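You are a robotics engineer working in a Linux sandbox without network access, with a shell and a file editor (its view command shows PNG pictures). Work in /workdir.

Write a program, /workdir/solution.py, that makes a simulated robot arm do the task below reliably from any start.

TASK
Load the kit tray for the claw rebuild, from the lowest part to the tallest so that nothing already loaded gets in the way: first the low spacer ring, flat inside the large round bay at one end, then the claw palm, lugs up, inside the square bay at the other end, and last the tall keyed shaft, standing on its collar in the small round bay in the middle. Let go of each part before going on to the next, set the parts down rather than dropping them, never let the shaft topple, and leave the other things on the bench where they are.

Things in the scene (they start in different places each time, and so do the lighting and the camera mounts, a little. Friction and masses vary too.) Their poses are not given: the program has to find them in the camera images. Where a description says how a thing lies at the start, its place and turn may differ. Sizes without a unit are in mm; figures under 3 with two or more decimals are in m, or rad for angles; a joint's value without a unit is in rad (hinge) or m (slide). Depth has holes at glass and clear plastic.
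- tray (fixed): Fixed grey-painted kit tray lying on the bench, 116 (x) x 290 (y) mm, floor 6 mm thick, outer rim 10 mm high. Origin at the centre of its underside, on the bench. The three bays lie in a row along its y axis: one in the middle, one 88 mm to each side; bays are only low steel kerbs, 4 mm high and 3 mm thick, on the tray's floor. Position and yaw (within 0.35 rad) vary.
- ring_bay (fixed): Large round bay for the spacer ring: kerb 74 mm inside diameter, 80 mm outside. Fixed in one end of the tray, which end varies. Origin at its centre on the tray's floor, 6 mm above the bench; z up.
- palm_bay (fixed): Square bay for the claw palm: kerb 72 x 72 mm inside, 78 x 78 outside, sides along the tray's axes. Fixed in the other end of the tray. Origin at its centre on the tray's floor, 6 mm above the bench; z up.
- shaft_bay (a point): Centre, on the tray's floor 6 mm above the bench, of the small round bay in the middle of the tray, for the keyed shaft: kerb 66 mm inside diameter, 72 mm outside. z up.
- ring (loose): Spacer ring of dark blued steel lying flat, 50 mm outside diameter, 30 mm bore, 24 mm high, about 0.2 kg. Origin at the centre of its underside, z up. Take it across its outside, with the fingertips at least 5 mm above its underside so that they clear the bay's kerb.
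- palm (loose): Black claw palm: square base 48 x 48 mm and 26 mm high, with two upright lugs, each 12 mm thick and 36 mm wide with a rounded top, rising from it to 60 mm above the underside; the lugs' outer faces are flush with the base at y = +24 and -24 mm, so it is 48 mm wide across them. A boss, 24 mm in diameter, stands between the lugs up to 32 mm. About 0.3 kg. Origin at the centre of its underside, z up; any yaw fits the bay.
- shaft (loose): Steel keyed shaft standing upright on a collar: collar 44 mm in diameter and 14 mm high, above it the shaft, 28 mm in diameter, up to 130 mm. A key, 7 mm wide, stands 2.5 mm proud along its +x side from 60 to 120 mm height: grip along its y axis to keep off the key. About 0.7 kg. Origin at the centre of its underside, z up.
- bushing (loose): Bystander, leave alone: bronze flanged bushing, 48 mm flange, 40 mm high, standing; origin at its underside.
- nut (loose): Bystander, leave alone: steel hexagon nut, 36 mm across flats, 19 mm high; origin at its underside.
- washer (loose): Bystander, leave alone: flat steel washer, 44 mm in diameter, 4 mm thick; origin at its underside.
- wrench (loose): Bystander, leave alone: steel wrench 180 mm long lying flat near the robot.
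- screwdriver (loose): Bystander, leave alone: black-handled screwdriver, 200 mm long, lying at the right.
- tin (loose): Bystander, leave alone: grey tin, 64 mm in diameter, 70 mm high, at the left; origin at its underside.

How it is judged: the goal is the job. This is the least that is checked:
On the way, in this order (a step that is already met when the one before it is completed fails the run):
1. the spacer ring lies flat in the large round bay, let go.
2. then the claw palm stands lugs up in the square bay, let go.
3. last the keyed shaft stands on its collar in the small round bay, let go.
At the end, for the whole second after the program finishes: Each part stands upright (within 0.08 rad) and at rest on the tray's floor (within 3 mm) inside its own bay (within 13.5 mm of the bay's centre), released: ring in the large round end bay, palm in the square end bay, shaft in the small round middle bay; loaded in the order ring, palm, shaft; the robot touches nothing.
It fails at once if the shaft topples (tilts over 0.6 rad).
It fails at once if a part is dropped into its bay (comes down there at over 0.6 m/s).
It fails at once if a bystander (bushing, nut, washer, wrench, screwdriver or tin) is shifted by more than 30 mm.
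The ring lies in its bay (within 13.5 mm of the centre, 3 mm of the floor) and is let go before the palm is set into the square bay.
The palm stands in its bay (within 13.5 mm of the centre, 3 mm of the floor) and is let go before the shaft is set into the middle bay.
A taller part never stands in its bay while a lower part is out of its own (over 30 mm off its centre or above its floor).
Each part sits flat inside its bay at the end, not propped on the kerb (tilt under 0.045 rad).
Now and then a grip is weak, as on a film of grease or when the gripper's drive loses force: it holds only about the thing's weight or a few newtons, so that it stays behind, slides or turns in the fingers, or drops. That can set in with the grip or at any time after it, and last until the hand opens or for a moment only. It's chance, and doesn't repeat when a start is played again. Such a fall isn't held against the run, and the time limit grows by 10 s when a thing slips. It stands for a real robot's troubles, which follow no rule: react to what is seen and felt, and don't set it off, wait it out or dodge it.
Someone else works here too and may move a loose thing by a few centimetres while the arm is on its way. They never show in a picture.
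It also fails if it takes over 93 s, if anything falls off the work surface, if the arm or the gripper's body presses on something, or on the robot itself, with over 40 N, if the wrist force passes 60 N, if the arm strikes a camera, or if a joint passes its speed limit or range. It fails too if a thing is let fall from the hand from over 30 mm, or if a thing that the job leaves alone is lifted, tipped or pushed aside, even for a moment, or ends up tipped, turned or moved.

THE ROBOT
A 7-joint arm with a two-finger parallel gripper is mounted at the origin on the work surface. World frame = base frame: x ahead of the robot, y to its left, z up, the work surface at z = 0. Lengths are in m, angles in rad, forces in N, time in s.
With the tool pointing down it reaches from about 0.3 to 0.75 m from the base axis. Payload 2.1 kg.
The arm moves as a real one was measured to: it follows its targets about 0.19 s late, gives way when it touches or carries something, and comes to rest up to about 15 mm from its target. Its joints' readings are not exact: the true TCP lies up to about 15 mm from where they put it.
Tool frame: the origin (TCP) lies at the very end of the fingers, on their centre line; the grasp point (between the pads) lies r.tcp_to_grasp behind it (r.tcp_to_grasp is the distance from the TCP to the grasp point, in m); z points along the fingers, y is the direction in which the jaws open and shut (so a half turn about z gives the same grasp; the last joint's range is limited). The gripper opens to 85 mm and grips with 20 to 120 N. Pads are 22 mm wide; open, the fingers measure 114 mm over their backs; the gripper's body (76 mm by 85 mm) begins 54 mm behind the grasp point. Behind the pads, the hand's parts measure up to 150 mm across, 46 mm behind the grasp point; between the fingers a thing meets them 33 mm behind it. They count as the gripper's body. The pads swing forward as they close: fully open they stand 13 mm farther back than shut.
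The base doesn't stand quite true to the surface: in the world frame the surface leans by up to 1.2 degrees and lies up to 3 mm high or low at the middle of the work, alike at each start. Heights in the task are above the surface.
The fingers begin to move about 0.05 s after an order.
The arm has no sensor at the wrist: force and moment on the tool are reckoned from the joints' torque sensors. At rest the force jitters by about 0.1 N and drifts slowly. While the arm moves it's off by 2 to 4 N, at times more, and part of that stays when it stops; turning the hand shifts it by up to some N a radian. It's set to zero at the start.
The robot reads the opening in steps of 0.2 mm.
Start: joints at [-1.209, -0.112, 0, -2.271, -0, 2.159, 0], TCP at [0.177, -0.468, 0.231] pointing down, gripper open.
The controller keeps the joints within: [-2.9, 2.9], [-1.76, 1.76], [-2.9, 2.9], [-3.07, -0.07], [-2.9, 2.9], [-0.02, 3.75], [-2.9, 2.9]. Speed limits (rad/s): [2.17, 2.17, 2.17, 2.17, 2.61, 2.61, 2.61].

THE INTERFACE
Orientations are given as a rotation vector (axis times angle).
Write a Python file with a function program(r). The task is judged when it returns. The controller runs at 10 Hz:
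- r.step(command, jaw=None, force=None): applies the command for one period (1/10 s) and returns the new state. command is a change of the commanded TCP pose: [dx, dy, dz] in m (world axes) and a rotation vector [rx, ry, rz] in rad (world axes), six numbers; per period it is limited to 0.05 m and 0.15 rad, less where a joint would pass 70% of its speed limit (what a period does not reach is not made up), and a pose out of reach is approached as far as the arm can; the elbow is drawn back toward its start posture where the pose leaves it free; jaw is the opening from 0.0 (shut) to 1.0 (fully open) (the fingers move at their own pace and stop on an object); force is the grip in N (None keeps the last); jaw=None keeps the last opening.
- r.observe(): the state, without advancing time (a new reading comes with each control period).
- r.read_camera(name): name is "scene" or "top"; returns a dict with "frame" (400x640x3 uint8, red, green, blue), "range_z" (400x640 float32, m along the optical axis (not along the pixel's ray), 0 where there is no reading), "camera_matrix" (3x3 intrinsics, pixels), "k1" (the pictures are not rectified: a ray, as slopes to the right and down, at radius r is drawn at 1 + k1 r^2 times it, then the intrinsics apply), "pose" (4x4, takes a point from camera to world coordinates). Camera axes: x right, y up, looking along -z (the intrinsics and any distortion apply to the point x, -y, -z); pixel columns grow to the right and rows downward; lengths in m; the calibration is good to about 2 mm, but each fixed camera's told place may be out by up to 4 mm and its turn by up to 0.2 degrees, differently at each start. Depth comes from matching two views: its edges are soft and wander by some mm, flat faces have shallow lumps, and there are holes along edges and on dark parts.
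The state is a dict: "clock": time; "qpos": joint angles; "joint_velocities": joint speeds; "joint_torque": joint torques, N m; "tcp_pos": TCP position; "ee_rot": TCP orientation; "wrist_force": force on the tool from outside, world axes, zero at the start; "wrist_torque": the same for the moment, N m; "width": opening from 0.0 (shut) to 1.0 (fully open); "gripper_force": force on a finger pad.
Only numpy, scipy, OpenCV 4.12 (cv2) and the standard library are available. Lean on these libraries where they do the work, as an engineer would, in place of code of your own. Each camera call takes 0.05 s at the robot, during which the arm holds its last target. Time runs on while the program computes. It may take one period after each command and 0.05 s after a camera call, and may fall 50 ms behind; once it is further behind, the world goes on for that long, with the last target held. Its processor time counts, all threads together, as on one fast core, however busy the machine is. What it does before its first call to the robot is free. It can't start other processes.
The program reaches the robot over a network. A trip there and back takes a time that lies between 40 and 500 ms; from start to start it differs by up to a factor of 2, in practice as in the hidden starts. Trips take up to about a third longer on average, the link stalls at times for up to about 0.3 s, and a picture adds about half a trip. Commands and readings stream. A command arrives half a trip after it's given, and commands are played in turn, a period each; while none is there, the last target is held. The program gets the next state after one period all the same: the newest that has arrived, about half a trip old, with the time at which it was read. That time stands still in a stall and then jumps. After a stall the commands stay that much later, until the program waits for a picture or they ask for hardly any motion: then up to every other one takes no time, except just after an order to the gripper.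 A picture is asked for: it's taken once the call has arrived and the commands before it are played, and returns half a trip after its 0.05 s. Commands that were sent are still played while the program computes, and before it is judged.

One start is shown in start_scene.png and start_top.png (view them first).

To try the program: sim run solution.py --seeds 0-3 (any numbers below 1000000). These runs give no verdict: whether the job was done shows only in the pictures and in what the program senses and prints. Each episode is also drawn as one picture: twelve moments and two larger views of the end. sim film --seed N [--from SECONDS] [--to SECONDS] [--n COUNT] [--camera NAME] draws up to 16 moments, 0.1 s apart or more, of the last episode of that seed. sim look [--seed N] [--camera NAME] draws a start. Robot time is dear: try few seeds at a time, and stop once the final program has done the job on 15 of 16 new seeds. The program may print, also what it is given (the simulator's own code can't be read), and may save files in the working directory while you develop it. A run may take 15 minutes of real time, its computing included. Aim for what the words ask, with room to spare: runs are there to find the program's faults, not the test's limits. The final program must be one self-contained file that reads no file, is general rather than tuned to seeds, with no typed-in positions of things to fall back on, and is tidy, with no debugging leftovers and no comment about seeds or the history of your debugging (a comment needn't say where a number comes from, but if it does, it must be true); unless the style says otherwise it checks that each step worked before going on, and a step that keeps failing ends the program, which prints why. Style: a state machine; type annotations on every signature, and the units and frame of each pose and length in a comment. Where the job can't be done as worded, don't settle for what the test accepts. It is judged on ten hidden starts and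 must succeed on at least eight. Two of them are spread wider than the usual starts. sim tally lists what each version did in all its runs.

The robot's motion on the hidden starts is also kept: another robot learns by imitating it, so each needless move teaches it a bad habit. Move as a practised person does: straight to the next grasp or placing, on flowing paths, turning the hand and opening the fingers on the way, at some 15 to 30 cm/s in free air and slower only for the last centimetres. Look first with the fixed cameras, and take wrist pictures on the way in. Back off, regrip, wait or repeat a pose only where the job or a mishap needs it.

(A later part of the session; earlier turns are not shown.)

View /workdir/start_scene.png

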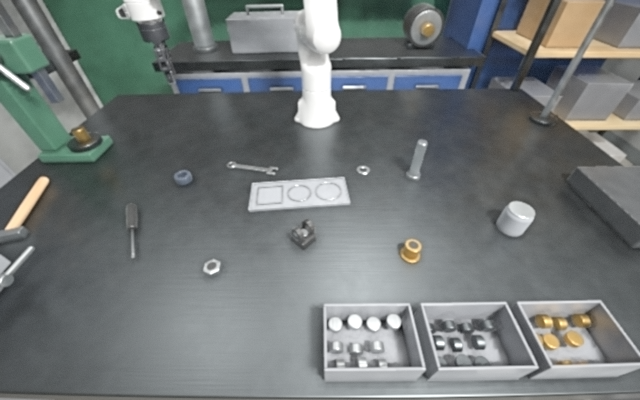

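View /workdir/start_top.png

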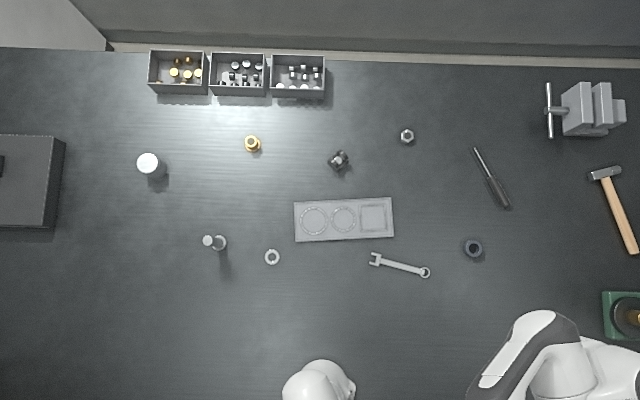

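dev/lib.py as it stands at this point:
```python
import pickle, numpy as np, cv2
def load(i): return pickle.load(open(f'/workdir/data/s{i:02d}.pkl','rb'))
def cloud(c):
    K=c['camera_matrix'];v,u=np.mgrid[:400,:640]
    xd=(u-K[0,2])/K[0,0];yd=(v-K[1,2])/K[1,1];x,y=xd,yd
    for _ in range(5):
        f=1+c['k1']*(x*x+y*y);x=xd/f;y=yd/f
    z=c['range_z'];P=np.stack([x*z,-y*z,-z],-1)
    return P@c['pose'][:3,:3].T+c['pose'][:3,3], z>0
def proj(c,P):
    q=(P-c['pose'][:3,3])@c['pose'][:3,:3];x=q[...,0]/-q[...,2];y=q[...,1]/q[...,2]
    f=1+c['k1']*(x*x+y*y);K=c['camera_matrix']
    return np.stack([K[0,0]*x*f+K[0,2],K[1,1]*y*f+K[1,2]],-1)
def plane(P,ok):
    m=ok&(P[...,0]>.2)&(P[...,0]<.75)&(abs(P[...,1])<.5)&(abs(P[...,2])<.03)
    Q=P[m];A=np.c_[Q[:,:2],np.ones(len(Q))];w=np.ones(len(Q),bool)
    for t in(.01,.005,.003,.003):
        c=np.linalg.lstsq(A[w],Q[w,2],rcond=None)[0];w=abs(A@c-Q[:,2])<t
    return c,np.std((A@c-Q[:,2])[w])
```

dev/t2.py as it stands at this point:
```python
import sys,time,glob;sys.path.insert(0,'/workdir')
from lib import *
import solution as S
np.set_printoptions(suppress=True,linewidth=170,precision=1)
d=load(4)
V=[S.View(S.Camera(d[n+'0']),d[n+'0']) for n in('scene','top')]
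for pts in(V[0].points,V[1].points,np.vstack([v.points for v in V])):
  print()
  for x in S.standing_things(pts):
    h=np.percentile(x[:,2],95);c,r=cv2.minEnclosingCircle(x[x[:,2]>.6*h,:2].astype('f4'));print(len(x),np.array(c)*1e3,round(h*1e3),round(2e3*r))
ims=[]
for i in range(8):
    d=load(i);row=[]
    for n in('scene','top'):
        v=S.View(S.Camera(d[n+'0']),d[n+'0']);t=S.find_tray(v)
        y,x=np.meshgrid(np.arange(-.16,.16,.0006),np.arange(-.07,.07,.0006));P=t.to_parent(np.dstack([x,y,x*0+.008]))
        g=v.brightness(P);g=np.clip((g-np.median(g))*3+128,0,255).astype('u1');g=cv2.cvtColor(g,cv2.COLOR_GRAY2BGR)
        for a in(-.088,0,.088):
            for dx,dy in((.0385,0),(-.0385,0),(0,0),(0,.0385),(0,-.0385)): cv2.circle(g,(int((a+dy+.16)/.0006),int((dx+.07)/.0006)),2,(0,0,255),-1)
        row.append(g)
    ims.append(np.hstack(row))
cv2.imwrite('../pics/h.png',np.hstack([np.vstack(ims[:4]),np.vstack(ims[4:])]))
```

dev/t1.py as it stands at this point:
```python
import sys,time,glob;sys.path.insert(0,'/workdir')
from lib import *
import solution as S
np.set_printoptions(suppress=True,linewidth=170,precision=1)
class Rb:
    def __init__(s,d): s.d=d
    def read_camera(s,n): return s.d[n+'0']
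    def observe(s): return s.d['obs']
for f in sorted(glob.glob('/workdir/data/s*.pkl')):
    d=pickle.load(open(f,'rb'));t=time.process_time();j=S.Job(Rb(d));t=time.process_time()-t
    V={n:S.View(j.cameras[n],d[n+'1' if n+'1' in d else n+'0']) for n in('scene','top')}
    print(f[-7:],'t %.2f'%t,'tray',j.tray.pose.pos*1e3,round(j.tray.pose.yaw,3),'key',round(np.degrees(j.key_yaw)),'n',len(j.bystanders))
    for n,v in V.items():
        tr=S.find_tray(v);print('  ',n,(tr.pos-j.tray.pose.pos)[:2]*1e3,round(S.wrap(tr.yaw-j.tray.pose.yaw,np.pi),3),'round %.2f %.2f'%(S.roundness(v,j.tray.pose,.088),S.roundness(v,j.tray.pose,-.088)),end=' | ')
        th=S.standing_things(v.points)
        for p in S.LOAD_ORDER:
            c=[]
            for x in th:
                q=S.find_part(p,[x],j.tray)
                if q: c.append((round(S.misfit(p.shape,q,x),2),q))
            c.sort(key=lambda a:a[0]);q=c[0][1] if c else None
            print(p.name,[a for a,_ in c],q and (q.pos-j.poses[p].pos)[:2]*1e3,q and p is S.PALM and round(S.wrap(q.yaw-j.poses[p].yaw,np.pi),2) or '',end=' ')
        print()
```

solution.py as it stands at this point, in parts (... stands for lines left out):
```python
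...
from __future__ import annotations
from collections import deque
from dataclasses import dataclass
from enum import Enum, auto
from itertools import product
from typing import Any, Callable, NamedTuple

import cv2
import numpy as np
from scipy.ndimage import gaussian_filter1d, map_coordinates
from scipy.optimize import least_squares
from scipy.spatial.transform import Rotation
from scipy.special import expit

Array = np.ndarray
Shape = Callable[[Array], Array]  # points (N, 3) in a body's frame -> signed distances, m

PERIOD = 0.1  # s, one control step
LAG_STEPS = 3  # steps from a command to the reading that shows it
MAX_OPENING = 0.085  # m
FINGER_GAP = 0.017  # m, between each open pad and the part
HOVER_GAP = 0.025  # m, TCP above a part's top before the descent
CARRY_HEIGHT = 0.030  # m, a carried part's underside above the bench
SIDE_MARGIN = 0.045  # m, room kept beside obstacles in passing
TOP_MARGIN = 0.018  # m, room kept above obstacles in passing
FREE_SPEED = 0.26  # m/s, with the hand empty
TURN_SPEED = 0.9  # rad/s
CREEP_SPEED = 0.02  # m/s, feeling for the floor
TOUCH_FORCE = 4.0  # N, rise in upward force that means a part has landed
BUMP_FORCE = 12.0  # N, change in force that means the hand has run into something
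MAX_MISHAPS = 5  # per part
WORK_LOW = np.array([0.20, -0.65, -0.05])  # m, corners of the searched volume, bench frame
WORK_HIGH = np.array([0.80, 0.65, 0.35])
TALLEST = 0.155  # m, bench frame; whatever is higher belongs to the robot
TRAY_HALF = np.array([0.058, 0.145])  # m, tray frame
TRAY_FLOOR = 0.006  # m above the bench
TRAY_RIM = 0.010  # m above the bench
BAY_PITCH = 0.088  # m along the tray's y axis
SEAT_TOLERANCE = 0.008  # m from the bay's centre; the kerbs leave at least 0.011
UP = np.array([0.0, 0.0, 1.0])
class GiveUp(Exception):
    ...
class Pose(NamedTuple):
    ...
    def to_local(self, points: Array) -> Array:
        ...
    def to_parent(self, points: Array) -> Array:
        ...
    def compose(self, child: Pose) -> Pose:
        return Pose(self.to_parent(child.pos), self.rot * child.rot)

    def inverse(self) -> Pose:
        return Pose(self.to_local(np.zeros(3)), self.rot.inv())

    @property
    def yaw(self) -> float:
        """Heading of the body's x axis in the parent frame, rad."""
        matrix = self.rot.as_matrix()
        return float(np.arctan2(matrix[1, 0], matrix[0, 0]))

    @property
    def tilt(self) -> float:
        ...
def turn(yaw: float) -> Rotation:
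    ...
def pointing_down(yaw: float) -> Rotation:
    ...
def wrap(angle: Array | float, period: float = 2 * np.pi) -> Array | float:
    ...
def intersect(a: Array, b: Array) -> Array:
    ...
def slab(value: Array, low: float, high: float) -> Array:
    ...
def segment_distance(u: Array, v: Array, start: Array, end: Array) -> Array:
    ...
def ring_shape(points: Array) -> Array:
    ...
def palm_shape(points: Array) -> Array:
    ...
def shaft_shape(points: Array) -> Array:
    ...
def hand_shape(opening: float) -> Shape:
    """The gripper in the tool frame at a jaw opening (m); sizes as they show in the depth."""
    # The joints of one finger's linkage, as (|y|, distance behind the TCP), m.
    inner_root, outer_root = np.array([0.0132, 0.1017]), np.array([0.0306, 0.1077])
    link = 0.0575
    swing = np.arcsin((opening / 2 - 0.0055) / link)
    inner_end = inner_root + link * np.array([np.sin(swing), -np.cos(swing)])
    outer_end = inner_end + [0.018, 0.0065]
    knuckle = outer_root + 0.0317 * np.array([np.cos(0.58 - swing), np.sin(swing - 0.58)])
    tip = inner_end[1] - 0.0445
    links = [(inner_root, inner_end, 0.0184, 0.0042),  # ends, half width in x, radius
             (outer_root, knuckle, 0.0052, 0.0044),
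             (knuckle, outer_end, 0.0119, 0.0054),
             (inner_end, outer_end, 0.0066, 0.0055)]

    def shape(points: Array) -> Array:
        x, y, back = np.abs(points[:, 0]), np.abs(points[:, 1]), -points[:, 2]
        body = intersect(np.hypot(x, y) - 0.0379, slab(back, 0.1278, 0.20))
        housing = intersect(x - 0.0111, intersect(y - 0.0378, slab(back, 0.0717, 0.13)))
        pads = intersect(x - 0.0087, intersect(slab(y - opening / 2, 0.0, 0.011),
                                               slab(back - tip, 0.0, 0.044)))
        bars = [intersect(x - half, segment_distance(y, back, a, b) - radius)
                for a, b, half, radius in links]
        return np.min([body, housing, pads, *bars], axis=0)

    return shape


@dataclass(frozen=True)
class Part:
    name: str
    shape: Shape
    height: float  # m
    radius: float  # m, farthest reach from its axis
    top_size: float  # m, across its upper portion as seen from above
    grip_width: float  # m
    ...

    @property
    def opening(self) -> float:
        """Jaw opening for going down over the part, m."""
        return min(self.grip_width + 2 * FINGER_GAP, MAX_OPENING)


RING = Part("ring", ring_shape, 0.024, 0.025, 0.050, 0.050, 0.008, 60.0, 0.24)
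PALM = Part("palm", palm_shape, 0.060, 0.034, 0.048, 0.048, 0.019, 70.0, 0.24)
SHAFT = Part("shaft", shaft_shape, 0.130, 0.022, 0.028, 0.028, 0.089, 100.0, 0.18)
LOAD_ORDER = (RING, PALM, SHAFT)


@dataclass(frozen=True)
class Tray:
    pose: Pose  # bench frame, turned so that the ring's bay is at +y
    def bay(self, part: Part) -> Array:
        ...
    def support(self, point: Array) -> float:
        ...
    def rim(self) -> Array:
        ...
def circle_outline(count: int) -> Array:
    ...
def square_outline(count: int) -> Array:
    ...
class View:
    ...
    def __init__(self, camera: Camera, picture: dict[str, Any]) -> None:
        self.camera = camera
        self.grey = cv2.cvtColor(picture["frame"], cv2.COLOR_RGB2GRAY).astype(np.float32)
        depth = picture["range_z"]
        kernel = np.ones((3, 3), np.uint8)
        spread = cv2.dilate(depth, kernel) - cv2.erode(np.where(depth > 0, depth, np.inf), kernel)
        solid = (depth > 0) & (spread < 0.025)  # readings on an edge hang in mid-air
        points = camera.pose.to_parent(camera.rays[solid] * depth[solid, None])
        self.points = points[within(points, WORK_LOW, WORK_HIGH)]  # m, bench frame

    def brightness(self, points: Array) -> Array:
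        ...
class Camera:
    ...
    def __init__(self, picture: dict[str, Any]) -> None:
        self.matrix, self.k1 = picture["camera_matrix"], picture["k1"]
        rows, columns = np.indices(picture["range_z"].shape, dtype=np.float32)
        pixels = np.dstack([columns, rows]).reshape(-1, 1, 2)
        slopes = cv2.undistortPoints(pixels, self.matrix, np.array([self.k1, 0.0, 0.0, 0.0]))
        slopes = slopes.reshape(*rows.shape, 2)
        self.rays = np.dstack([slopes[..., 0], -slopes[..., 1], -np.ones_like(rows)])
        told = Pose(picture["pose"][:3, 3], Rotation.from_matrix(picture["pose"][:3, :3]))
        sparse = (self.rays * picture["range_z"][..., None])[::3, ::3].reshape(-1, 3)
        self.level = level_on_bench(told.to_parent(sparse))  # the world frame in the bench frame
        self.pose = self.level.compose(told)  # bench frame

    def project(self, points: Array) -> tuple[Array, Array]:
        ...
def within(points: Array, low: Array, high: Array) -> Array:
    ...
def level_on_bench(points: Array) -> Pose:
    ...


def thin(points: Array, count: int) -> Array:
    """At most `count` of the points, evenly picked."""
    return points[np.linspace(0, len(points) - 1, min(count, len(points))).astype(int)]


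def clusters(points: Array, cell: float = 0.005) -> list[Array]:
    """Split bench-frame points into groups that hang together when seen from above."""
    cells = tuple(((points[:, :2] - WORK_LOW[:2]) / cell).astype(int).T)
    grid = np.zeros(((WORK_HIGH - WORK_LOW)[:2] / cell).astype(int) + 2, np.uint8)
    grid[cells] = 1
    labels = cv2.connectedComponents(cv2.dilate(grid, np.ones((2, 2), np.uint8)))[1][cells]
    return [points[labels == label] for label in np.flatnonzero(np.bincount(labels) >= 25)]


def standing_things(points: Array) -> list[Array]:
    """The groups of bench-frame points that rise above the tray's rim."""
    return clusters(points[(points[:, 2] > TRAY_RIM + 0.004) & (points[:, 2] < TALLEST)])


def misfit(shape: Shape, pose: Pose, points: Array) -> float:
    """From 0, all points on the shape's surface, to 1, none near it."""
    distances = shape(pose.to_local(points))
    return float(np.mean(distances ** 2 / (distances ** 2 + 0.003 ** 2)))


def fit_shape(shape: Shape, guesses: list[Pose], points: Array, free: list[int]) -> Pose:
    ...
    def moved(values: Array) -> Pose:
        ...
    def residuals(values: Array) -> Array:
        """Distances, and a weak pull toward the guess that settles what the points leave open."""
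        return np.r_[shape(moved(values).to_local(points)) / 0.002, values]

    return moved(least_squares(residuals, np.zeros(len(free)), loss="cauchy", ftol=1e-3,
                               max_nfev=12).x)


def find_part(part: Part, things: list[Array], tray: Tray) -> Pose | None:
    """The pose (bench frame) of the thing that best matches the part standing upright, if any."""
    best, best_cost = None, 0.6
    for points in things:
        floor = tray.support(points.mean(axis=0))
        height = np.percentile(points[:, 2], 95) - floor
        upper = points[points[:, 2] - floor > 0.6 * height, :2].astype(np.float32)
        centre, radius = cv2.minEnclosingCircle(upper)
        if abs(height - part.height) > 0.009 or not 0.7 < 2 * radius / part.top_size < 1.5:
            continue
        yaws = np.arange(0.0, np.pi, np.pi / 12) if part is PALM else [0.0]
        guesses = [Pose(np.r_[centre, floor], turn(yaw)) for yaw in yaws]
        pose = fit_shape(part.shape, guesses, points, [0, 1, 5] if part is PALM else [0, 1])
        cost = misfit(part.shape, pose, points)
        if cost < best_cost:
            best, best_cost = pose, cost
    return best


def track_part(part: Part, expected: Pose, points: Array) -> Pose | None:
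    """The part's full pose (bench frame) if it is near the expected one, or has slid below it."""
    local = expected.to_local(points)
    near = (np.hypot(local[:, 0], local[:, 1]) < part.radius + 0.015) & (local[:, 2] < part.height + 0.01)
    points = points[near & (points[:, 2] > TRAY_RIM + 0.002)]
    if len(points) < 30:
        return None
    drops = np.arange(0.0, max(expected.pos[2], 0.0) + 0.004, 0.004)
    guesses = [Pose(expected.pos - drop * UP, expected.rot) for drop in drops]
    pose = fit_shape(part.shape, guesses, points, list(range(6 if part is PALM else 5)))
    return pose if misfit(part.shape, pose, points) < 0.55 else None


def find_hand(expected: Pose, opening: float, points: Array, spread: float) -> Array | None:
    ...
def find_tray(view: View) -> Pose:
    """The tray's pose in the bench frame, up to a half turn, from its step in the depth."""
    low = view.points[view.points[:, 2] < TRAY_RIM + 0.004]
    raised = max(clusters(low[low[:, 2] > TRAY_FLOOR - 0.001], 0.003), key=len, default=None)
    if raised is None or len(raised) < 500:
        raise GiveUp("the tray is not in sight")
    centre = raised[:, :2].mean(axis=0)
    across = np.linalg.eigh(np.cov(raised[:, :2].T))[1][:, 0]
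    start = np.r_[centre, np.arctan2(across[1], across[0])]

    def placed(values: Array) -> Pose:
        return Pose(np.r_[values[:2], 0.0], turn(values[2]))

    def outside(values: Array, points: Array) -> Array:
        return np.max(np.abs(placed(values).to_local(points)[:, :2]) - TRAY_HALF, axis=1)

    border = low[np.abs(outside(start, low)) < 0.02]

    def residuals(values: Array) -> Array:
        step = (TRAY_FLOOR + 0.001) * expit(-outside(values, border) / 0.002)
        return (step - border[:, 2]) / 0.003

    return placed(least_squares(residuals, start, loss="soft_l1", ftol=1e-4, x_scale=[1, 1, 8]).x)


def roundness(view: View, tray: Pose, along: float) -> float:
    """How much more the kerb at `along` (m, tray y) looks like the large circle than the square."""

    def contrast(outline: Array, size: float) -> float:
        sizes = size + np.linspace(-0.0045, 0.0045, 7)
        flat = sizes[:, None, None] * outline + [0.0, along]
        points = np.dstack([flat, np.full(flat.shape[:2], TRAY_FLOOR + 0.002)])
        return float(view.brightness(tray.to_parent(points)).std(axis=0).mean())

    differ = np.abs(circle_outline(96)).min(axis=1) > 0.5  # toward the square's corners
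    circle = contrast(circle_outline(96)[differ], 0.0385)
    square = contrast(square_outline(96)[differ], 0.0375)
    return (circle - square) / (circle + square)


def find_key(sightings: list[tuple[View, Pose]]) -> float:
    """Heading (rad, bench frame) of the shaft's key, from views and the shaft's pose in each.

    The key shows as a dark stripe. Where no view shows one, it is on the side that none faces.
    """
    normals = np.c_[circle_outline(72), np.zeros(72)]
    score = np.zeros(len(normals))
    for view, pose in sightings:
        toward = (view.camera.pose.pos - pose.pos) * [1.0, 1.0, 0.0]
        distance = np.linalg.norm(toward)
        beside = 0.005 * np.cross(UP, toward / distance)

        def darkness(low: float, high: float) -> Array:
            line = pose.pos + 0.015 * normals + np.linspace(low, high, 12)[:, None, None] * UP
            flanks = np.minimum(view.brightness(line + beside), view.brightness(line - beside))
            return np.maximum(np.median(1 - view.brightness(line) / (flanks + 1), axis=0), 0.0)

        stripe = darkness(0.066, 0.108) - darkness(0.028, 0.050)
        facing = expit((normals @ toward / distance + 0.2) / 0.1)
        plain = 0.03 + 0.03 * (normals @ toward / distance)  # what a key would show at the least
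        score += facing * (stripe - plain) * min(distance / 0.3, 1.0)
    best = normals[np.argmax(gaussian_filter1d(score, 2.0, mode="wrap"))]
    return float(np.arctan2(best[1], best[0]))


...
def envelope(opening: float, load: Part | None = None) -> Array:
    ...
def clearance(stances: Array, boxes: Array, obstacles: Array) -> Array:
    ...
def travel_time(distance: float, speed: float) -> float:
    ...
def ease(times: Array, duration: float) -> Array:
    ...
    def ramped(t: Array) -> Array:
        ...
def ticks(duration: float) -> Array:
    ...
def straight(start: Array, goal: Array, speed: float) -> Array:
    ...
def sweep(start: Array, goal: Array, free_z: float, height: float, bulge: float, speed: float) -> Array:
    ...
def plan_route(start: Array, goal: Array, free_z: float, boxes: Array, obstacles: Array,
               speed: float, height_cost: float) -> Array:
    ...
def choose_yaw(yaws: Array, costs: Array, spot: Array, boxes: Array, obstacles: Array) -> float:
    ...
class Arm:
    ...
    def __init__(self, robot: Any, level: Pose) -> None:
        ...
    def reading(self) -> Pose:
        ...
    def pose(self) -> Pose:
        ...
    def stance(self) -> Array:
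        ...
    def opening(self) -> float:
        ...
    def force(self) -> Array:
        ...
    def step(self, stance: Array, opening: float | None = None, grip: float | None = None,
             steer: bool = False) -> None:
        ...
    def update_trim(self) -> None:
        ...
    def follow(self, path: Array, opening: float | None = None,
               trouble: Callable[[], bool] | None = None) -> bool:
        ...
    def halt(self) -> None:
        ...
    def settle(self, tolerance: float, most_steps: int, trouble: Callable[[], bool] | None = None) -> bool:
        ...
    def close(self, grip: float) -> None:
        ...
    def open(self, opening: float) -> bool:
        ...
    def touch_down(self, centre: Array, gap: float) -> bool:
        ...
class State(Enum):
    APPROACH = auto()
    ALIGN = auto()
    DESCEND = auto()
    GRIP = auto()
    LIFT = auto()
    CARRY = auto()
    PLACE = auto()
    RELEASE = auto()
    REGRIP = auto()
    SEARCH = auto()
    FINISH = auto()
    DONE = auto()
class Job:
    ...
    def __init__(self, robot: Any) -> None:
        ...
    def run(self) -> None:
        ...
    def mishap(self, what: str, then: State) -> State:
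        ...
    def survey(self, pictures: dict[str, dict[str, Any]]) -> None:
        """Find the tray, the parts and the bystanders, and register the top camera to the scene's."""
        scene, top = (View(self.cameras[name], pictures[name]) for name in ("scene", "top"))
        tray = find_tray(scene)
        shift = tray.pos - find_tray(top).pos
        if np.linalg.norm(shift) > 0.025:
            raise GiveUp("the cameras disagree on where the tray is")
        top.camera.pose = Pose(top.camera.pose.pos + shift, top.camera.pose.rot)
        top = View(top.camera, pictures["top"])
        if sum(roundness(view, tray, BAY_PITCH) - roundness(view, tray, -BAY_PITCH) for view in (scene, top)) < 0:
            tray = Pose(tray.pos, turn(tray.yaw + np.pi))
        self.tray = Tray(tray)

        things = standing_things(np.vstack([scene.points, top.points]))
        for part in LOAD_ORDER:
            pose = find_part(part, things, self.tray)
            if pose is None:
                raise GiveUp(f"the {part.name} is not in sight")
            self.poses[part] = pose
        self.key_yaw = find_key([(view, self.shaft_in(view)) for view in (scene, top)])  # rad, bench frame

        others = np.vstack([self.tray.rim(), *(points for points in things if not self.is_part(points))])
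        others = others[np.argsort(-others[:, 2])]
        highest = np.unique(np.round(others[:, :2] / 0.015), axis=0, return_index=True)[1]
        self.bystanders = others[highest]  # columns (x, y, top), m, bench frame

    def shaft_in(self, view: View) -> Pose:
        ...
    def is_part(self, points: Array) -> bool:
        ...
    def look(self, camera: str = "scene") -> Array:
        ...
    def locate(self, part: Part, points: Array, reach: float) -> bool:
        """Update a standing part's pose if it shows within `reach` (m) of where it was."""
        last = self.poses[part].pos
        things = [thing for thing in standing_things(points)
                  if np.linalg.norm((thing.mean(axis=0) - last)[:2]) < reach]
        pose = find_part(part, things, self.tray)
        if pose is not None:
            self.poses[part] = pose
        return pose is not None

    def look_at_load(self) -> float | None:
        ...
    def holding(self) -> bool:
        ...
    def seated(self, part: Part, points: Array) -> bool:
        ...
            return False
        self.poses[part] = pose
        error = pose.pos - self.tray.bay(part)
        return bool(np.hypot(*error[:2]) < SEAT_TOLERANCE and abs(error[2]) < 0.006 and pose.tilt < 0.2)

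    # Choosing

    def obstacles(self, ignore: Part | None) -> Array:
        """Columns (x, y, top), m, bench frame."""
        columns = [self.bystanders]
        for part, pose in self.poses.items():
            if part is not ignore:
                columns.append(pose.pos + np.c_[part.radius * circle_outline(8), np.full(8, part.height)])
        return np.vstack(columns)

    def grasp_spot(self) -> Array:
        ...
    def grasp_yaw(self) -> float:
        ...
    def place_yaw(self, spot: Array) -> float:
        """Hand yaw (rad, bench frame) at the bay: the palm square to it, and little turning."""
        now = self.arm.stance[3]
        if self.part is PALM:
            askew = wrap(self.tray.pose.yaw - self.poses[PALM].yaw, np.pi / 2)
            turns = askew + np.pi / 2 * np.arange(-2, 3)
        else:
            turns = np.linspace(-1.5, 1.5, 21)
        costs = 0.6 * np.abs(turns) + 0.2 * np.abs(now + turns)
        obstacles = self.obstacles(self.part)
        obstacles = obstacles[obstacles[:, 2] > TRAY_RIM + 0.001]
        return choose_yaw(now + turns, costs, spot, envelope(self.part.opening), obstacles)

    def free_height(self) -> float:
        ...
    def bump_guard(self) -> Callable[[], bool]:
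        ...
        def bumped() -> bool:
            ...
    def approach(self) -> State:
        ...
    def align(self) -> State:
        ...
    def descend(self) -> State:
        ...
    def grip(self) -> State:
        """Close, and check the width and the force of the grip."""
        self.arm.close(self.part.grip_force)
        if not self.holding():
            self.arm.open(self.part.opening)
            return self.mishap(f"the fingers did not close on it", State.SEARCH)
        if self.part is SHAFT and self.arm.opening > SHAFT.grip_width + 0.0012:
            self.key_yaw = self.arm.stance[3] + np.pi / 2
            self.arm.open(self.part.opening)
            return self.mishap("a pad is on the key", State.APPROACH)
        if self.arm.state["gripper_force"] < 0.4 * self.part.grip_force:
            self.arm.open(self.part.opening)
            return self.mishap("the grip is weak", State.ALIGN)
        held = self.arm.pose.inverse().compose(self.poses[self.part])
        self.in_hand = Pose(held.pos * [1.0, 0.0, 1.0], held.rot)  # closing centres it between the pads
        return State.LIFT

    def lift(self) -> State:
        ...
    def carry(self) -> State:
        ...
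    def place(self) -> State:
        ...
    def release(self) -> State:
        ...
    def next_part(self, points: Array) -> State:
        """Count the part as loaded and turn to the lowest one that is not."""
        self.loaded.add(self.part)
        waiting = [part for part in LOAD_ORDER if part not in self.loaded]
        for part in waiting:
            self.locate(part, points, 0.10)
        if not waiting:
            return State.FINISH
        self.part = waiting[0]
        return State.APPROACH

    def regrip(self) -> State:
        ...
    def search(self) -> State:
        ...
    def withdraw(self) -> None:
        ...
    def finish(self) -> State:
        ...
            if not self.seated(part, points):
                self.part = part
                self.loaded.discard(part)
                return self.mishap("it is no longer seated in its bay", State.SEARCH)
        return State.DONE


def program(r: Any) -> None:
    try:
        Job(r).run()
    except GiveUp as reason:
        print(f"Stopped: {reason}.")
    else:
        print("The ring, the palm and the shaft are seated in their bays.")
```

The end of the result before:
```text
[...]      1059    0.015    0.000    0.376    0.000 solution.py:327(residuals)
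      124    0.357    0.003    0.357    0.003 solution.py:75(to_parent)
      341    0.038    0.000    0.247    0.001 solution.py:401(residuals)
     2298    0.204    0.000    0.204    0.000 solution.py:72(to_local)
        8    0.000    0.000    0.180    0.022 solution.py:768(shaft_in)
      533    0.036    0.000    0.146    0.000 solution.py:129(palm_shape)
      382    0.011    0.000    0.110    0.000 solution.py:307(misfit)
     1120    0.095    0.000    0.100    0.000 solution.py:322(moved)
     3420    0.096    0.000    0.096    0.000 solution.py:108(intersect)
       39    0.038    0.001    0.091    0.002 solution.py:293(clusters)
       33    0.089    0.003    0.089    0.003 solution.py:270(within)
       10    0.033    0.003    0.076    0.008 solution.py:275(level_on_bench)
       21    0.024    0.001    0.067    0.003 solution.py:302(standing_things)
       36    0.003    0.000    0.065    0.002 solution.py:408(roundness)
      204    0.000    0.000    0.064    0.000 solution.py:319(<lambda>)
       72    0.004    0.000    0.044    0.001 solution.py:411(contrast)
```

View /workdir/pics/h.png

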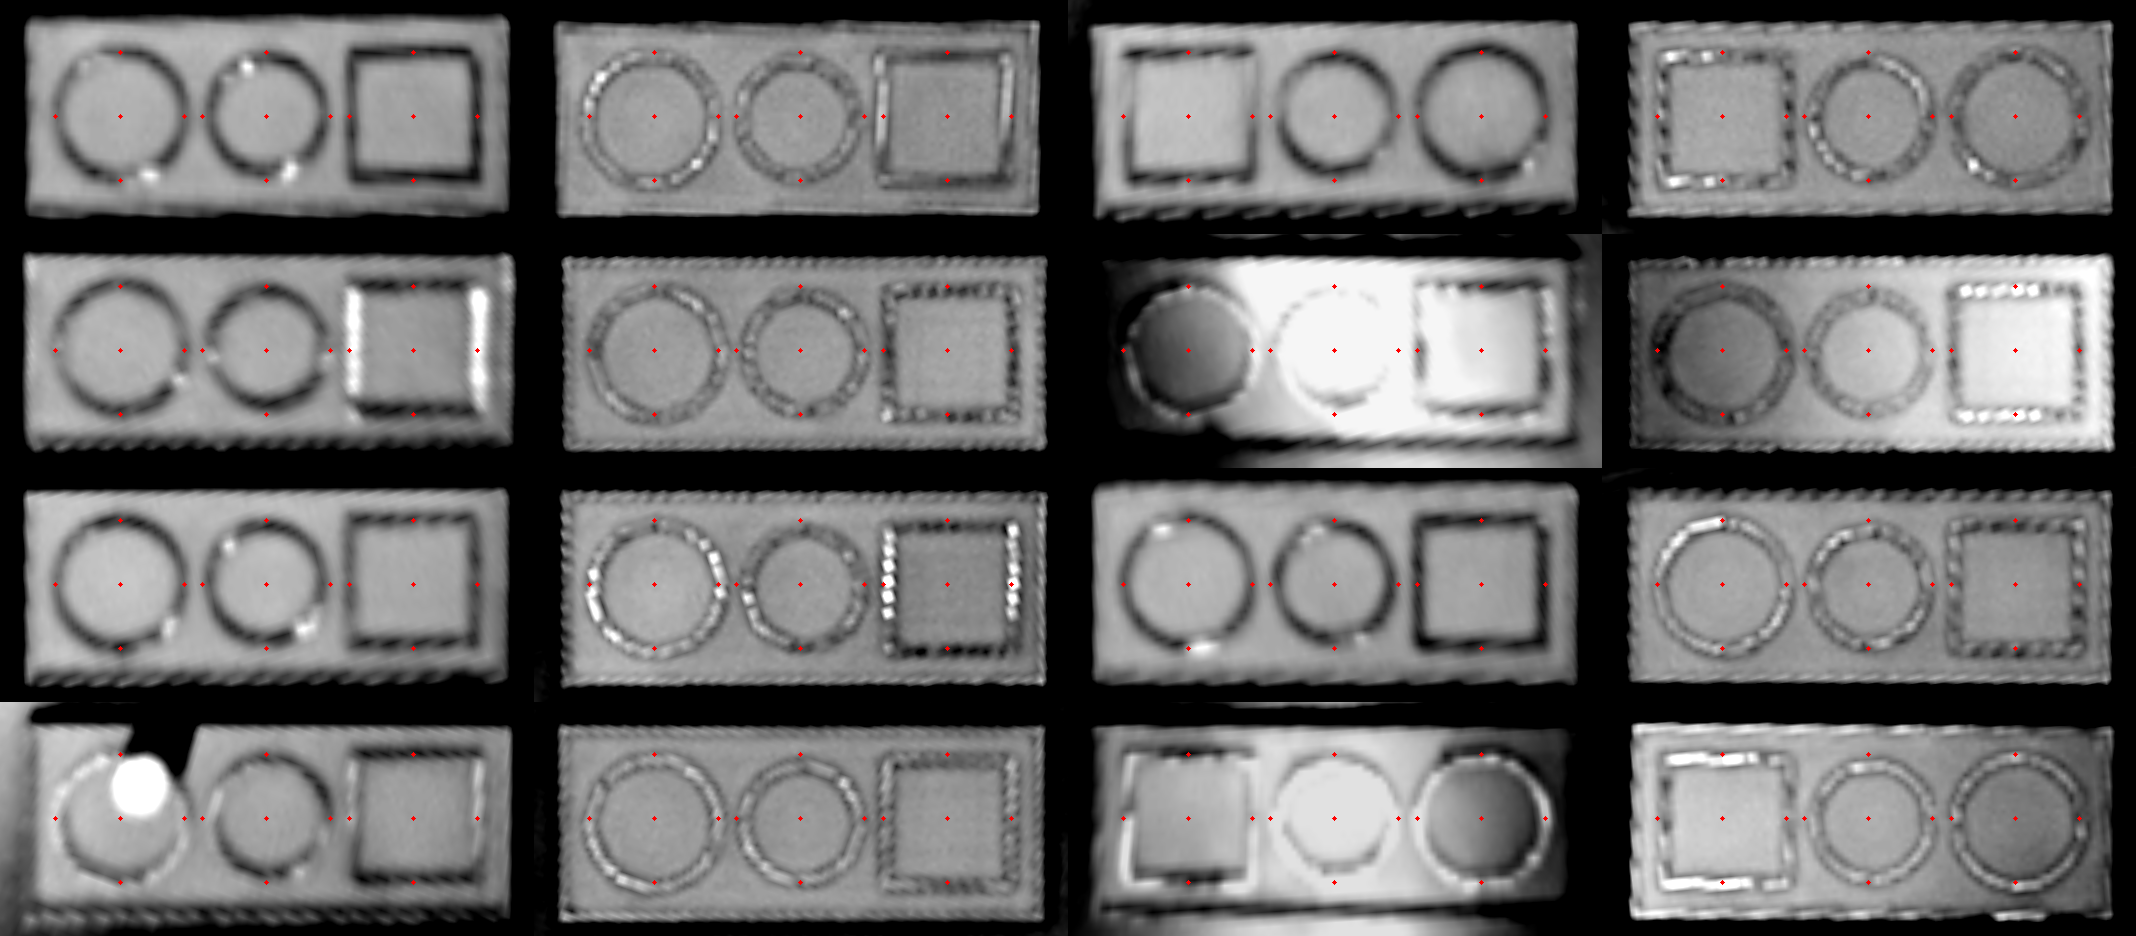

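```bash
cd /workdir; python3 - <<'E'
s=open('solution.py').read()
def rep(a,b):
    global s
    assert s.count(a)==1,(s.count(a),a); s=s.replace(a,b)
rep('''        solid = (depth > 0) & (spread < 0.025)  # readings on an edge hang in mid-air
        points = camera.pose.to_parent(camera.rays[solid] * depth[solid, None])
        self.points = points[within(points, WORK_LOW, WORK_HIGH)]  # m, bench frame
''','''        solid = (depth > 0) & (spread < 0.025)  # readings on an edge hang in mid-air
        points = cv2.transform(camera.rays * depth[..., None], camera.pose.matrix())
        inside = cv2.inRange(points, WORK_LOW, WORK_HIGH) > 0
        self.points = points.reshape(-1, 3)[np.flatnonzero(solid & inside)]  # m, bench frame
''')
rep('''    @property
    def yaw(self)''','''    def matrix(self) -> Array:
        return np.c_[self.rot.as_matrix(), self.pos]

    @property
    def yaw(self)''')
rep('''        sparse = (self.rays * picture["range_z"][..., None])[::3, ::3].reshape(-1, 3)''',
'''        sparse = (self.rays[::4, ::4] * picture["range_z"][::4, ::4, None]).reshape(-1, 3)''')
rep('''    best, best_cost = None, 0.6''','''    best, best_cost = None, 0.38''')
rep('''        upper = points[points[:, 2] - floor > 0.6 * height, :2].astype(np.float32)
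        centre, radius = cv2.minEnclosingCircle(upper)
        if abs(height - part.height) > 0.009 or not 0.7 < 2 * radius / part.top_size < 1.5:
''','''        upper = points[points[:, 2] - floor > 0.6 * height, :2]
        centre = np.percentile(upper, [3, 97], axis=0).mean(axis=0)
        size = 2 * np.percentile(np.linalg.norm(upper - centre, axis=1), 90)
        if abs(height - part.height) > 0.009 or not 0.7 < size / part.top_size < 1.5:
''')
rep('''    centre = raised[:, :2].mean(axis=0)
''','''    raised = thin(raised, 2000)
    centre = raised[:, :2].mean(axis=0)
''')
rep('''    border = low[np.abs(outside(start, low)) < 0.02]''','''    low = low[within(low, np.r_[centre - 0.18, -1.0], np.r_[centre + 0.18, 1.0])]
    border = low[np.abs(outside(start, low)) < 0.014]''')
rep("np.linspace(-0.0045, 0.0045, 7)","np.linspace(-0.0035, 0.0035, 7)")
rep("axis=1) > 0.5  # toward","axis=1) > 0.6  # toward")
rep('''def program(r: Any) -> None:
''','''def program(r: Any) -> None:
    cv2.setNumThreads(1)
''')
rep('f"the fingers did not close on it"','"the fingers did not close on it"')
open('solution.py','w').write(s)
E
cd dev; sed -i 's/^class Rb/cv2.setNumThreads(1)\nclass Rb/' t1.py; python3 t1.py;  OMP_NUM_THREADS=1 OPENBLAS_NUM_THREADS=1 python3 t1.py | grep pkl
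```

```text
s00.pkl t 0.35 tray [496.1 -93.1   0. ] 0.056 key -175 n 127
   scene [0.1 0.1] 0.005 round 0.23 -0.17 | ring [0.09] [ 0.1 -0.8]  palm [0.11] [-0.2 -1.4] 0.01 shaft [] None  
   top [-0.7  0. ] -0.002 round 0.44 -0.06 | ring [0.21] [-0.5  1. ]  palm [0.19] [0.3 3.2] -0.01 shaft [0.2] [-1.4  5.1]  
s01.pkl t 0.30 tray [ 429.6 -124.9    0. ] -0.339 key 45 n 139
   scene [-0.2 -0.5] -0.0 round 0.33 -0.30 | ring [0.09] [ 0.1 -0.8]  palm [0.12] [-0.  -0.4] 0.02 shaft [0.23] [0.1 0.4]  
   top [-1.4 -0.7] -0.011 round 0.22 -0.20 | ring [0.24] [-0.3  0.6]  palm [0.17] [ 0.4 -1. ]  shaft [0.13] [-4.2  0.4]  
s02.pkl t 0.32 tray [478.9  97.4   0. ] -0.291 key 20 n 136
   scene [0.1 0.4] 0.0 round 0.26 -0.14 | ring [0.09] [-0.3  0.6]  palm [0.09] [ 0.3 -0.3] 0.02 shaft [0.13] [-0.8  1. ]  
   top [-0.1 -0.8] 0.001 round 0.37 -0.34 | ring [0.23] [-1.8 -0.1]  palm [0.22] [-3.4 -0.5] 0.05 shaft [0.23] [-2.  -2.2]  
s03.pkl t 0.25 tray [461.3 -78.    0. ] 0.317 key -65 n 135
   scene [ 0.1 -0.1] -0.001 round 0.40 -0.28 | ring [0.14] [0.3 0.4]  palm [0.09] [ 0.2 -0.8] 0.03 shaft [0.08] [-0.2 -0. ]  
   top [ 0.  -0.4] -0.002 round 0.42 -0.13 | ring [0.25] [-3.2 -1.4]  palm [0.2] [-1.2  1.2] 0.04 shaft [0.22] [-1.8  4.5]  
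s04.pkl t 0.34 tray [482.1 128.8   0. ] 2.985 key 90 n 136
   scene [0.1 0. ] 0.002 round 0.37 -0.20 | ring [0.12] [ 0.1 -0.2]  palm [0.08] [-0.   0.8]  shaft [0.13] [-0.1  1.1]  
   top [ 0.1 -0.3] 0.004 round 0.36 -0.21 | ring [0.29] [ 0.  -1.6]  palm [0.23] [-0.3 -2.8] -0.04 shaft [0.14] [-0.5 -0.8]  
s05.pkl t 0.33 tray [481. -34.   0.] -0.292 key -95 n 135
   scene [-0.2  0.2] 0.0 round 0.45 -0.29 | ring [0.11] [-0.3 -1.3]  palm [0.09] [-0.1  0.2] 0.03 shaft [0.1] [0.3 0.1]  
   top [ 0.  -0.5] -0.008 round -0.24 -0.35 | ring [0.26] [ 0.8 -0.1]  palm [0.23] [ 1.1 -1.5] -0.03 shaft [0.18] [-0.7  0.5]  
s06.pkl t 0.31 tray [471.3 -64.    0. ] -0.194 key 45 n 138
   scene [-0.2 -0.4] 0.0 round 0.33 -0.15 | ring [0.08] [-0.  -0.5]  palm [0.08] [-0.2 -0.3] -0.01 shaft [0.15] [ 0.5 -0.3]  
   top [ 0.2 -0. ] 0.009 round 0.45 -0.11 | ring [0.26] [-0.2  1.2]  palm [0.22] [-1.4  1.8] -0.05 shaft [0.15] [-0.9 -1.2]  
s07.pkl t 0.34 tray [504.8  76.5   0. ] 3.056 key -65 n 133
   scene [ 0.4 -0.5] -0.002 round 0.43 -0.51 | ring [0.13] [-0.4  0.1]  palm [] None  shaft [0.1] [ 0.5 -0.8]  
   top [ 0.7 -0.9] 0.007 round 0.47 -0.31 | ring [0.24] [-1.7 -3.1]  palm [0.22] [-1.7  0.1] 0.03 shaft [0.18] [0.9 0.6]  
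s00.pkl t 0.39 tray [496.1 -93.1   0. ] 0.056 key -175 n 127
s01.pkl t 0.33 tray [ 429.6 -124.9    0. ] -0.339 key 45 n 139
s02.pkl t 0.29 tray [478.9  97.4   0. ] -0.291 key 20 n 136
s03.pkl t 0.34 tray [461.3 -78.    0. ] 0.317 key -65 n 135
s04.pkl t 0.27 tray [482.1 128.8   0. ] 2.985 key 90 n 136
s05.pkl t 0.24 tray [481. -34.   0.] -0.292 key -95 n 135
s06.pkl t 0.26 tray [471.3 -64.    0. ] -0.194 key 45 n 138
s07.pkl t 0.31 tray [504.8  76.5   0. ] 3.056 key -65 n 133
```

```bash
cd /workdir/dev; cat > t2.py <<'E'
import sys,time,glob;sys.path.insert(0,'/workdir')
from lib import *
import solution as S
np.set_printoptions(suppress=True,linewidth=170,precision=1)
for i in (0,7):
  d=load(i);pts=S.View(S.Camera(d['scene0']),d['scene1']).points;print()
  for x in S.standing_things(pts):
    h=np.percentile(x[:,2],95);u=x[x[:,2]>.6*h,:2];c=np.percentile(u,[3,97],axis=0).mean(0);print(len(x),np.array(c)*1e3,round(h*1e3),round(2e3*np.percentile(np.linalg.norm(u-c,axis=1),90)))
    if h>.1 or .05<h<.065:
        p=S.SHAFT if h>.1 else S.PALM
        g=[S.Pose(np.r_[c,0],S.turn(y)) for y in np.arange(0,np.pi,np.pi/12)];q=S.fit_shape(p.shape,g,x,[0,1,5]);print('   ',q.pos*1e3,q.yaw,S.misfit(p.shape,q,x),[round(S.misfit(p.shape,a,x),2) for a in g])
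E
python3 t2.py
```

```text

206 [ 545.6 -503.7] 26 86
295 [536.3 303.7] 130 20
    [528.5 306.2   0. ] 1.0471974965417914 0.08851514849174409 [0.68, 0.68, 0.68, 0.68, 0.68, 0.68, 0.68, 0.68, 0.68, 0.68, 0.68, 0.68]
355 [ 597.9 -382.7] 58 45
    [ 591.6 -388.7    0. ] 1.183116311484156 0.10770662000451792 [0.53, 0.51, 0.45, 0.41, 0.42, 0.45, 0.4, 0.43, 0.48, 0.51, 0.53, 0.53]
748 [643.1 462.5] 71 55
155 [ 673.9 -222.8] 21 36
177 [677.1 -42.9] 25 45
215 [725.4 232.8] 41 30
177 [ 760.2 -636.3] 86 77

51 [468.6 452.4] 57 26
    [468.7 452.5   0. ] 2.381161582734036 0.6026723439845261 [0.7, 0.8, 0.87, 0.89, 0.9, 0.87, 0.8, 0.7, 0.63, 0.6, 0.61, 0.64]
183 [498.8 434.3] 58 27
    [487.9 435.    0. ] 2.874865846898069 0.5290471416153328 [0.59, 0.64, 0.69, 0.7, 0.7, 0.7, 0.67, 0.62, 0.6, 0.59, 0.59, 0.58]
334 [ 508.4 -187.1] 129 24
    [ 504.4 -188.3    0. ] 2.356194533549883 0.10472679494068281 [0.47, 0.47, 0.47, 0.47, 0.47, 0.47, 0.47, 0.47, 0.47, 0.47, 0.47, 0.47]
329 [ 644.4 -440.7] 25 161
181 [ 660.1 -177.9] 25 45
768 [668.1 477.9] 70 54
199 [ 718.4 -283.6] 20 37
219 [711.1 274.4] 41 31
107 [ 749.2 -633.7] 82 40
```

```bash
cd /workdir; python3 - <<'E'
s=open('solution.py').read()
def rep(a,b):
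    global s
    assert s.count(a)==1,(s.count(a),a); s=s.replace(a,b)
def between(a,b,new):
    global s
    i=s.index(a);j=s.index(b,i);s=s[:i]+new+s[j:]
between('def clusters(','def misfit(','''def clusters(points: Array, gap: float) -> list[Array]:
    """Split bench-frame points into groups that are more than `gap` (m) apart, seen from above."""
    cell = gap / 3
    cells = tuple(((points[:, :2] - WORK_LOW[:2]) / cell).astype(int).T)
    grid = np.zeros(((WORK_HIGH - WORK_LOW)[:2] / cell).astype(int) + 2, np.uint8)
    grid[cells] = 1
    labels = cv2.connectedComponents(cv2.dilate(grid, np.ones((3, 3), np.uint8)))[1][cells]
    return [points[labels == label] for label in np.flatnonzero(np.bincount(labels) >= 12)]


def raised(points: Array) -> Array:
    """The bench-frame points that are higher than the tray and lower than the robot."""
    return points[(points[:, 2] > TRAY_RIM + 0.004) & (points[:, 2] < TALLEST)]


def around(points: Array, centre: Array, radius: float) -> Array:
    """Which of the points are within a radius (m) of the vertical through the centre."""
    return np.hypot(points[:, 0] - centre[0], points[:, 1] - centre[1]) < radius


''')
between('def find_part(','def track_part(','''def find_part(part: Part, points: Array, tray: Tray) -> Pose | None:
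    """The pose (bench frame) of the best match for the part, right way up, among raised points."""
    best, best_cost = None, 0.38
    level = (points[:, 2] > part.height - 0.007) & (points[:, 2] < part.height + TRAY_RIM + 0.003)
    for top in clusters(points[level], 0.03):
        centre = np.percentile(top[:, :2], [3, 97], axis=0).mean(axis=0)
        near = points[around(points, centre, part.radius + 0.02)]
        floor = tray.support(np.r_[centre, 0.0])
        if len(near) < 50 or abs(np.percentile(near[:, 2], 90) - floor - part.height) > 0.012:
            continue
        spin = [5] if part is PALM else []
        guesses = [Pose(np.r_[centre + shift, floor], turn(yaw))
                   for yaw in np.arange(12 if spin else 1) * np.pi / 12
                   for shift in (np.zeros(2), *(0.008 * circle_outline(4)))]
        pose = fit_shape(part.shape, guesses, near, [0, 1, *spin])
        near = points[around(points, pose.pos, part.radius + 0.01)]
        if len(near) < 50:
            continue
        cost = misfit(part.shape, pose, near)
        if cost > 0.3:  # it may be propped on an edge
            propped = fit_shape(part.shape, [pose], near, [0, 1, 2, 3, 4, *spin])
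            if propped.pos[2] > floor:
                pose, cost = propped, misfit(part.shape, propped, near) + 0.05
        if cost < best_cost:
            best, best_cost = pose, cost
    return best


''')
rep('''    top_size: float  # m, across its upper portion as seen from above
''','')
rep('0.025, 0.050, 0.050,','0.025, 0.050,');rep('0.034, 0.048, 0.048,','0.034, 0.048,');rep('0.022, 0.028, 0.028,','0.022, 0.028,')
between('    raised = max(clusters','    start = np.r_[centre','''    floor = max(clusters(low[low[:, 2] > TRAY_FLOOR - 0.001], 0.006), key=len, default=[])
    if len(floor) < 500:
        raise GiveUp("the tray is not in sight")
    floor = thin(floor, 2000)
    centre = floor[:, :2].mean(axis=0)
    across = np.linalg.eigh(np.cov(floor[:, :2].T))[1][:, 0]
''')
between('        things = standing_things(np.vstack','    def look(','''        points = raised(np.vstack([scene.points, top.points]))
        for part in LOAD_ORDER:
            pose = find_part(part, points, self.tray)
            if pose is None:
                raise GiveUp(f"the {part.name} is not in sight")
            self.poses[part] = pose
            points = points[~around(points, pose.pos, part.radius + 0.015)]
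        self.bystanders = as_columns(np.vstack([np.empty((0, 3)), *clusters(points, 0.01)]))
        self.key_yaw = find_key(self.poses[SHAFT], [scene, top])  # rad, bench frame

''')
rep('''def find_key(sightings: list[tuple[View, Pose]]) -> float:
    """Heading (rad, bench frame) of the shaft's key, from views and the shaft's pose in each.
''','''def find_key(shaft: Pose, views: list[View]) -> float:
    """Heading (rad, bench frame) of the key of the shaft that stands at the given pose.
''')
rep('''    for view, pose in sightings:
''','''    for view in views:
        near = raised(view.points[around(view.points, shaft.pos, 0.03)])
        pose = fit_shape(shaft_shape, [shaft], near, [0, 1]) if len(near) > 30 else shaft
''')
rep('''def misfit(''','''def as_columns(points: Array) -> Array:
    """The highest of the bench-frame points in each cell of a coarse grid: (x, y, top), m."""
    points = points[np.argsort(-points[:, 2])]
    return points[np.unique(np.round(points[:, :2] / 0.012), axis=0, return_index=True)[1]]


def misfit(''')
between('        last = self.poses[part].pos','        if pose is not None:\n            self.poses[part] = pose\n        return pose is not None','''        points = raised(points[around(points, self.poses[part].pos, reach)])
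        taken = cKDTree(self.obstacles(part, tray=False)[:, :2]).query(points[:, :2])[0] < 0.01
        pose = find_part(part, points[~taken], self.tray)
''')
rep('''    def obstacles(self, ignore: Part | None) -> Array:
        """Columns (x, y, top), m, bench frame."""
        columns = [self.bystanders]''','''    def obstacles(self, ignore: Part | None, tray: bool = True) -> Array:
        """Everything but the ignored part, as columns (x, y, top), m, bench frame."""
        columns = [self.bystanders, self.tray.rim()] if tray else [self.bystanders]''')
rep('''        obstacles = self.obstacles(self.part)
        obstacles = obstacles[obstacles[:, 2] > TRAY_RIM + 0.001]
        return choose_yaw(now + turns, costs, spot, envelope(self.part.opening), obstacles)''','''        return choose_yaw(now + turns, costs, spot, envelope(self.part.opening),
                          self.obstacles(self.part, tray=False))''')
rep('from scipy.spatial.transform','from scipy.spatial import cKDTree\nfrom scipy.spatial.transform')
rep('self.locate(part, points, 0.10)','self.locate(part, points, 0.12)')
open('solution.py','w').write(s)
s=open('dev/t1.py').read()
between('        th=S.standing','        print()','''        th=S.raised(v.points)
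        for p in S.LOAD_ORDER:
            q=S.find_part(p,th,j.tray);o=S.find_part(p,th[~S.around(th,j.poses[p].pos,.05)],j.tray)
            print(p.name,'FALSE' if o else '',q and round(S.misfit(p.shape,q,th[S.around(th,q.pos,p.radius+.01)]),2),q and (q.pos-j.poses[p].pos)*1e3,q and p is S.PALM and round(S.wrap(q.yaw-j.poses[p].yaw,np.pi),2) or '',end=' ')
''')
open('dev/t1.py','w').write(s)
E
cd dev; python3 t1.py
cat > rec.py <<'E'

# ---- development recorder
import pickle, time
_prog=program
class _Rec:
    def __init__(s,r): s.r=r;s.log=[];s.pics=[];s.tag='';s.job=None
    def observe(s): return s.r.observe()
    def step(s,c,jaw=None,force=None):
        o=s.r.step(c,jaw=jaw,force=force);a=s.job.arm
        s.log.append((s.tag,a.stance.copy(),a.trim.copy(),a.offset.copy(),a.level.to_parent(o['tcp_pos']),jaw,o));return o
    def read_camera(s,n):
        p=s.r.read_camera(n);s.pics.append((s.tag,n,p,s.r.observe(),s.job and (s.job.arm.offset.copy(),{k.name:(v.pos,v.rot) for k,v in s.job.poses.items()})));return p
def program(r):
    np.set_printoptions(suppress=True,precision=1,linewidth=200)
    R=_Rec(r);init=Job.__init__
    def ini(j,robot):
        init(j,robot);R.job=j;print('tray',j.tray.pose.pos*1e3,round(j.tray.pose.yaw,2),{k.name:(v.pos[:2]*1e3).round() for k,v in j.poses.items()},'key %.2f'%j.key_yaw)
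    Job.__init__=ini
    for n in 'approach align descend grip lift carry place release regrip search finish'.split():
        def mk(n,f):
            def g(j):
                p=j.part;R.tag=p.name+':'+n;o=f(j);a=j.arm;q=j.poses[p]
                if n not in VERB: return o
                rel=q.pos-(j.tray.bay(p) if n in('place','release','finish') else a.pose.pos+[0,0,-p.grip_height])
                print('%5.1f %-14s off'%(a.state['clock'],R.tag),a.offset*1e3,'trk',(a.pose.pos-a.stance[:3])*1e3,'part',rel*1e3,'tilt %.2f yaw %.2f w %.1f g %.0f'%(q.tilt,a.stance[3],a.opening*1e3,a.state['gripper_force']),'F',a.force);return o
            return g
        setattr(Job,n,mk(n,getattr(Job,n)))
    try: _prog(R)
    finally:
        key='%05d'%int(R.pics[0][2]['pose'][0,3]*1e6%1e5);print('log',key)
        pickle.dump((R.log,R.pics),open(f'/workdir/data/r{key}.pkl','wb'))
        pickle.dump({'scene0':R.pics[0][2],'top0':R.pics[1][2],'obs':R.pics[0][3]},open(f'/workdir/data/sx{key}.pkl','wb'))
E
cat > go.sh <<'E'
cd /workdir; (cat solution.py; echo "VERB='${2:-align descend grip lift place release regrip search finish}'"; cat dev/rec.py) > dev/run.py; sim run dev/run.py --seeds $1
E
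```

```text
s00.pkl t 0.50 tray [496.1 -93.1   0. ] 0.056 key 165 n 106
   scene [0.1 0.1] 0.005 round 0.23 -0.17 | ring  0.09 [ 0.1 -0.8  0. ]  palm  0.11 [-0.2 -1.4  0. ]  shaft  0.09 [-0.4 -1.1  0. ]  
   top [-0.7  0. ] -0.002 round 0.44 -0.06 | ring  0.21 [-0.6  1.2  0. ]  palm  0.19 [0.2 3.2 0. ] -0.01 shaft  0.2 [-1.3  5.1  0. ]  
s01.pkl t 0.45 tray [ 429.6 -124.9    0. ] -0.339 key 25 n 118
   scene [-0.2 -0.5] -0.0 round 0.33 -0.30 | ring  0.09 [ 0.1 -0.7  0. ]  palm  0.12 [-0.  -0.4  0. ] 0.02 shaft  0.23 [0.2 0.4 0. ]  
   top [-1.4 -0.7] -0.011 round 0.22 -0.20 | ring  0.24 [-0.3  0.6  0. ]  palm  0.18 [-0.2  0.8  0. ] 0.02 shaft  0.13 [-4.2  0.4  0. ]  
s02.pkl t 0.34 tray [478.9  97.4   0. ] -0.291 key 20 n 115
   scene [0.1 0.4] 0.0 round 0.26 -0.14 | ring  0.22 [10.1  1.2  0. ]  palm  0.28 [11.3  3.   0. ] -0.03 shaft  0.13 [-0.8  1.   0. ]  
   top [-0.1 -0.8] 0.001 round 0.37 -0.34 | ring  0.23 [-1.8 -0.1  0. ]  palm  0.22 [-3.4 -0.5  0. ] 0.05 shaft  0.23 [-1.7 -2.1  0. ]  
s03.pkl t 0.35 tray [461.3 -77.9   0. ] 0.317 key -65 n 112
   scene [ 0.1 -0.2] -0.001 round 0.40 -0.28 | ring  0.23 [7.8 7.6 0. ]  palm  0.24 [11.5 -3.6  0. ] 0.03 shaft  0.08 [-0.2 -0.   0. ]  
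   top [ 0.  -0.4] -0.002 round 0.42 -0.12 | ring  0.25 [-3.2 -1.4  0. ]  palm  0.2 [-1.3  1.2  0. ] 0.04 shaft  0.22 [-1.8  4.6  0. ]  
s04.pkl t 0.45 tray [482.1 128.8   0. ] 2.985 key 90 n 117
   scene [0.1 0. ] 0.002 round 0.37 -0.20 | ring  0.25 [9.9 1.9 0. ]  palm  0.08 [-0.   0.7  0. ] -0.01 shaft  0.13 [-0.1  1.1  0. ]  
   top [ 0.1 -0.3] 0.004 round 0.36 -0.21 | ring  0.29 [ 0.  -1.6  0. ]  palm  0.23 [-0.5 -3.4  0. ]  shaft  0.14 [-0.5 -0.8  0. ]  
s05.pkl t 0.39 tray [481. -34.   0.] -0.292 key -95 n 112
   scene [-0.2  0.2] 0.0 round 0.45 -0.29 | ring  0.21 [ 9.8 -2.2  0. ]  palm  0.09 [-0.1  0.7  0. ] 0.03 shaft  0.1 [0.3 0.1 0. ]  
   top [ 0.  -0.5] -0.008 round -0.24 -0.35 | ring  0.26 [ 0.8 -0.1  0. ]  palm  0.23 [ 1.1 -1.6  0. ] -0.04 shaft  0.18 [-0.7  0.5  0. ]  
s06.pkl t 0.37 tray [471.3 -64.    0. ] -0.194 key 45 n 114
   scene [-0.2 -0.4] 0.0 round 0.33 -0.15 | ring  0.08 [ 0.  -0.5  0. ]  palm  0.24 [11.6 -0.1  0. ] -0.06 shaft  0.15 [ 0.5 -0.3  0. ]  
   top [ 0.2 -0. ] 0.009 round 0.45 -0.11 | ring  0.26 [-0.1  1.3  0. ]  palm  0.22 [-1.4  1.8  0. ] -0.05 shaft  0.15 [-0.9 -1.2  0. ]  
s07.pkl t 0.53 tray [504.8  76.5   0. ] 3.056 key -65 n 114
   scene [ 0.4 -0.5] -0.002 round 0.43 -0.51 | ring  0.13 [-0.4  0.   0. ]  palm  0.14 [3.4 4.4 0. ] 0.07 shaft  0.1 [ 0.5 -0.8  0. ]  
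   top [ 0.7 -0.9] 0.007 round 0.47 -0.31 | ring  0.24 [-1.7 -3.1  0. ]  palm  0.22 [-1.7  0.1  0. ] 0.05 shaft  0.18 [0.9 0.6 0. ]
```

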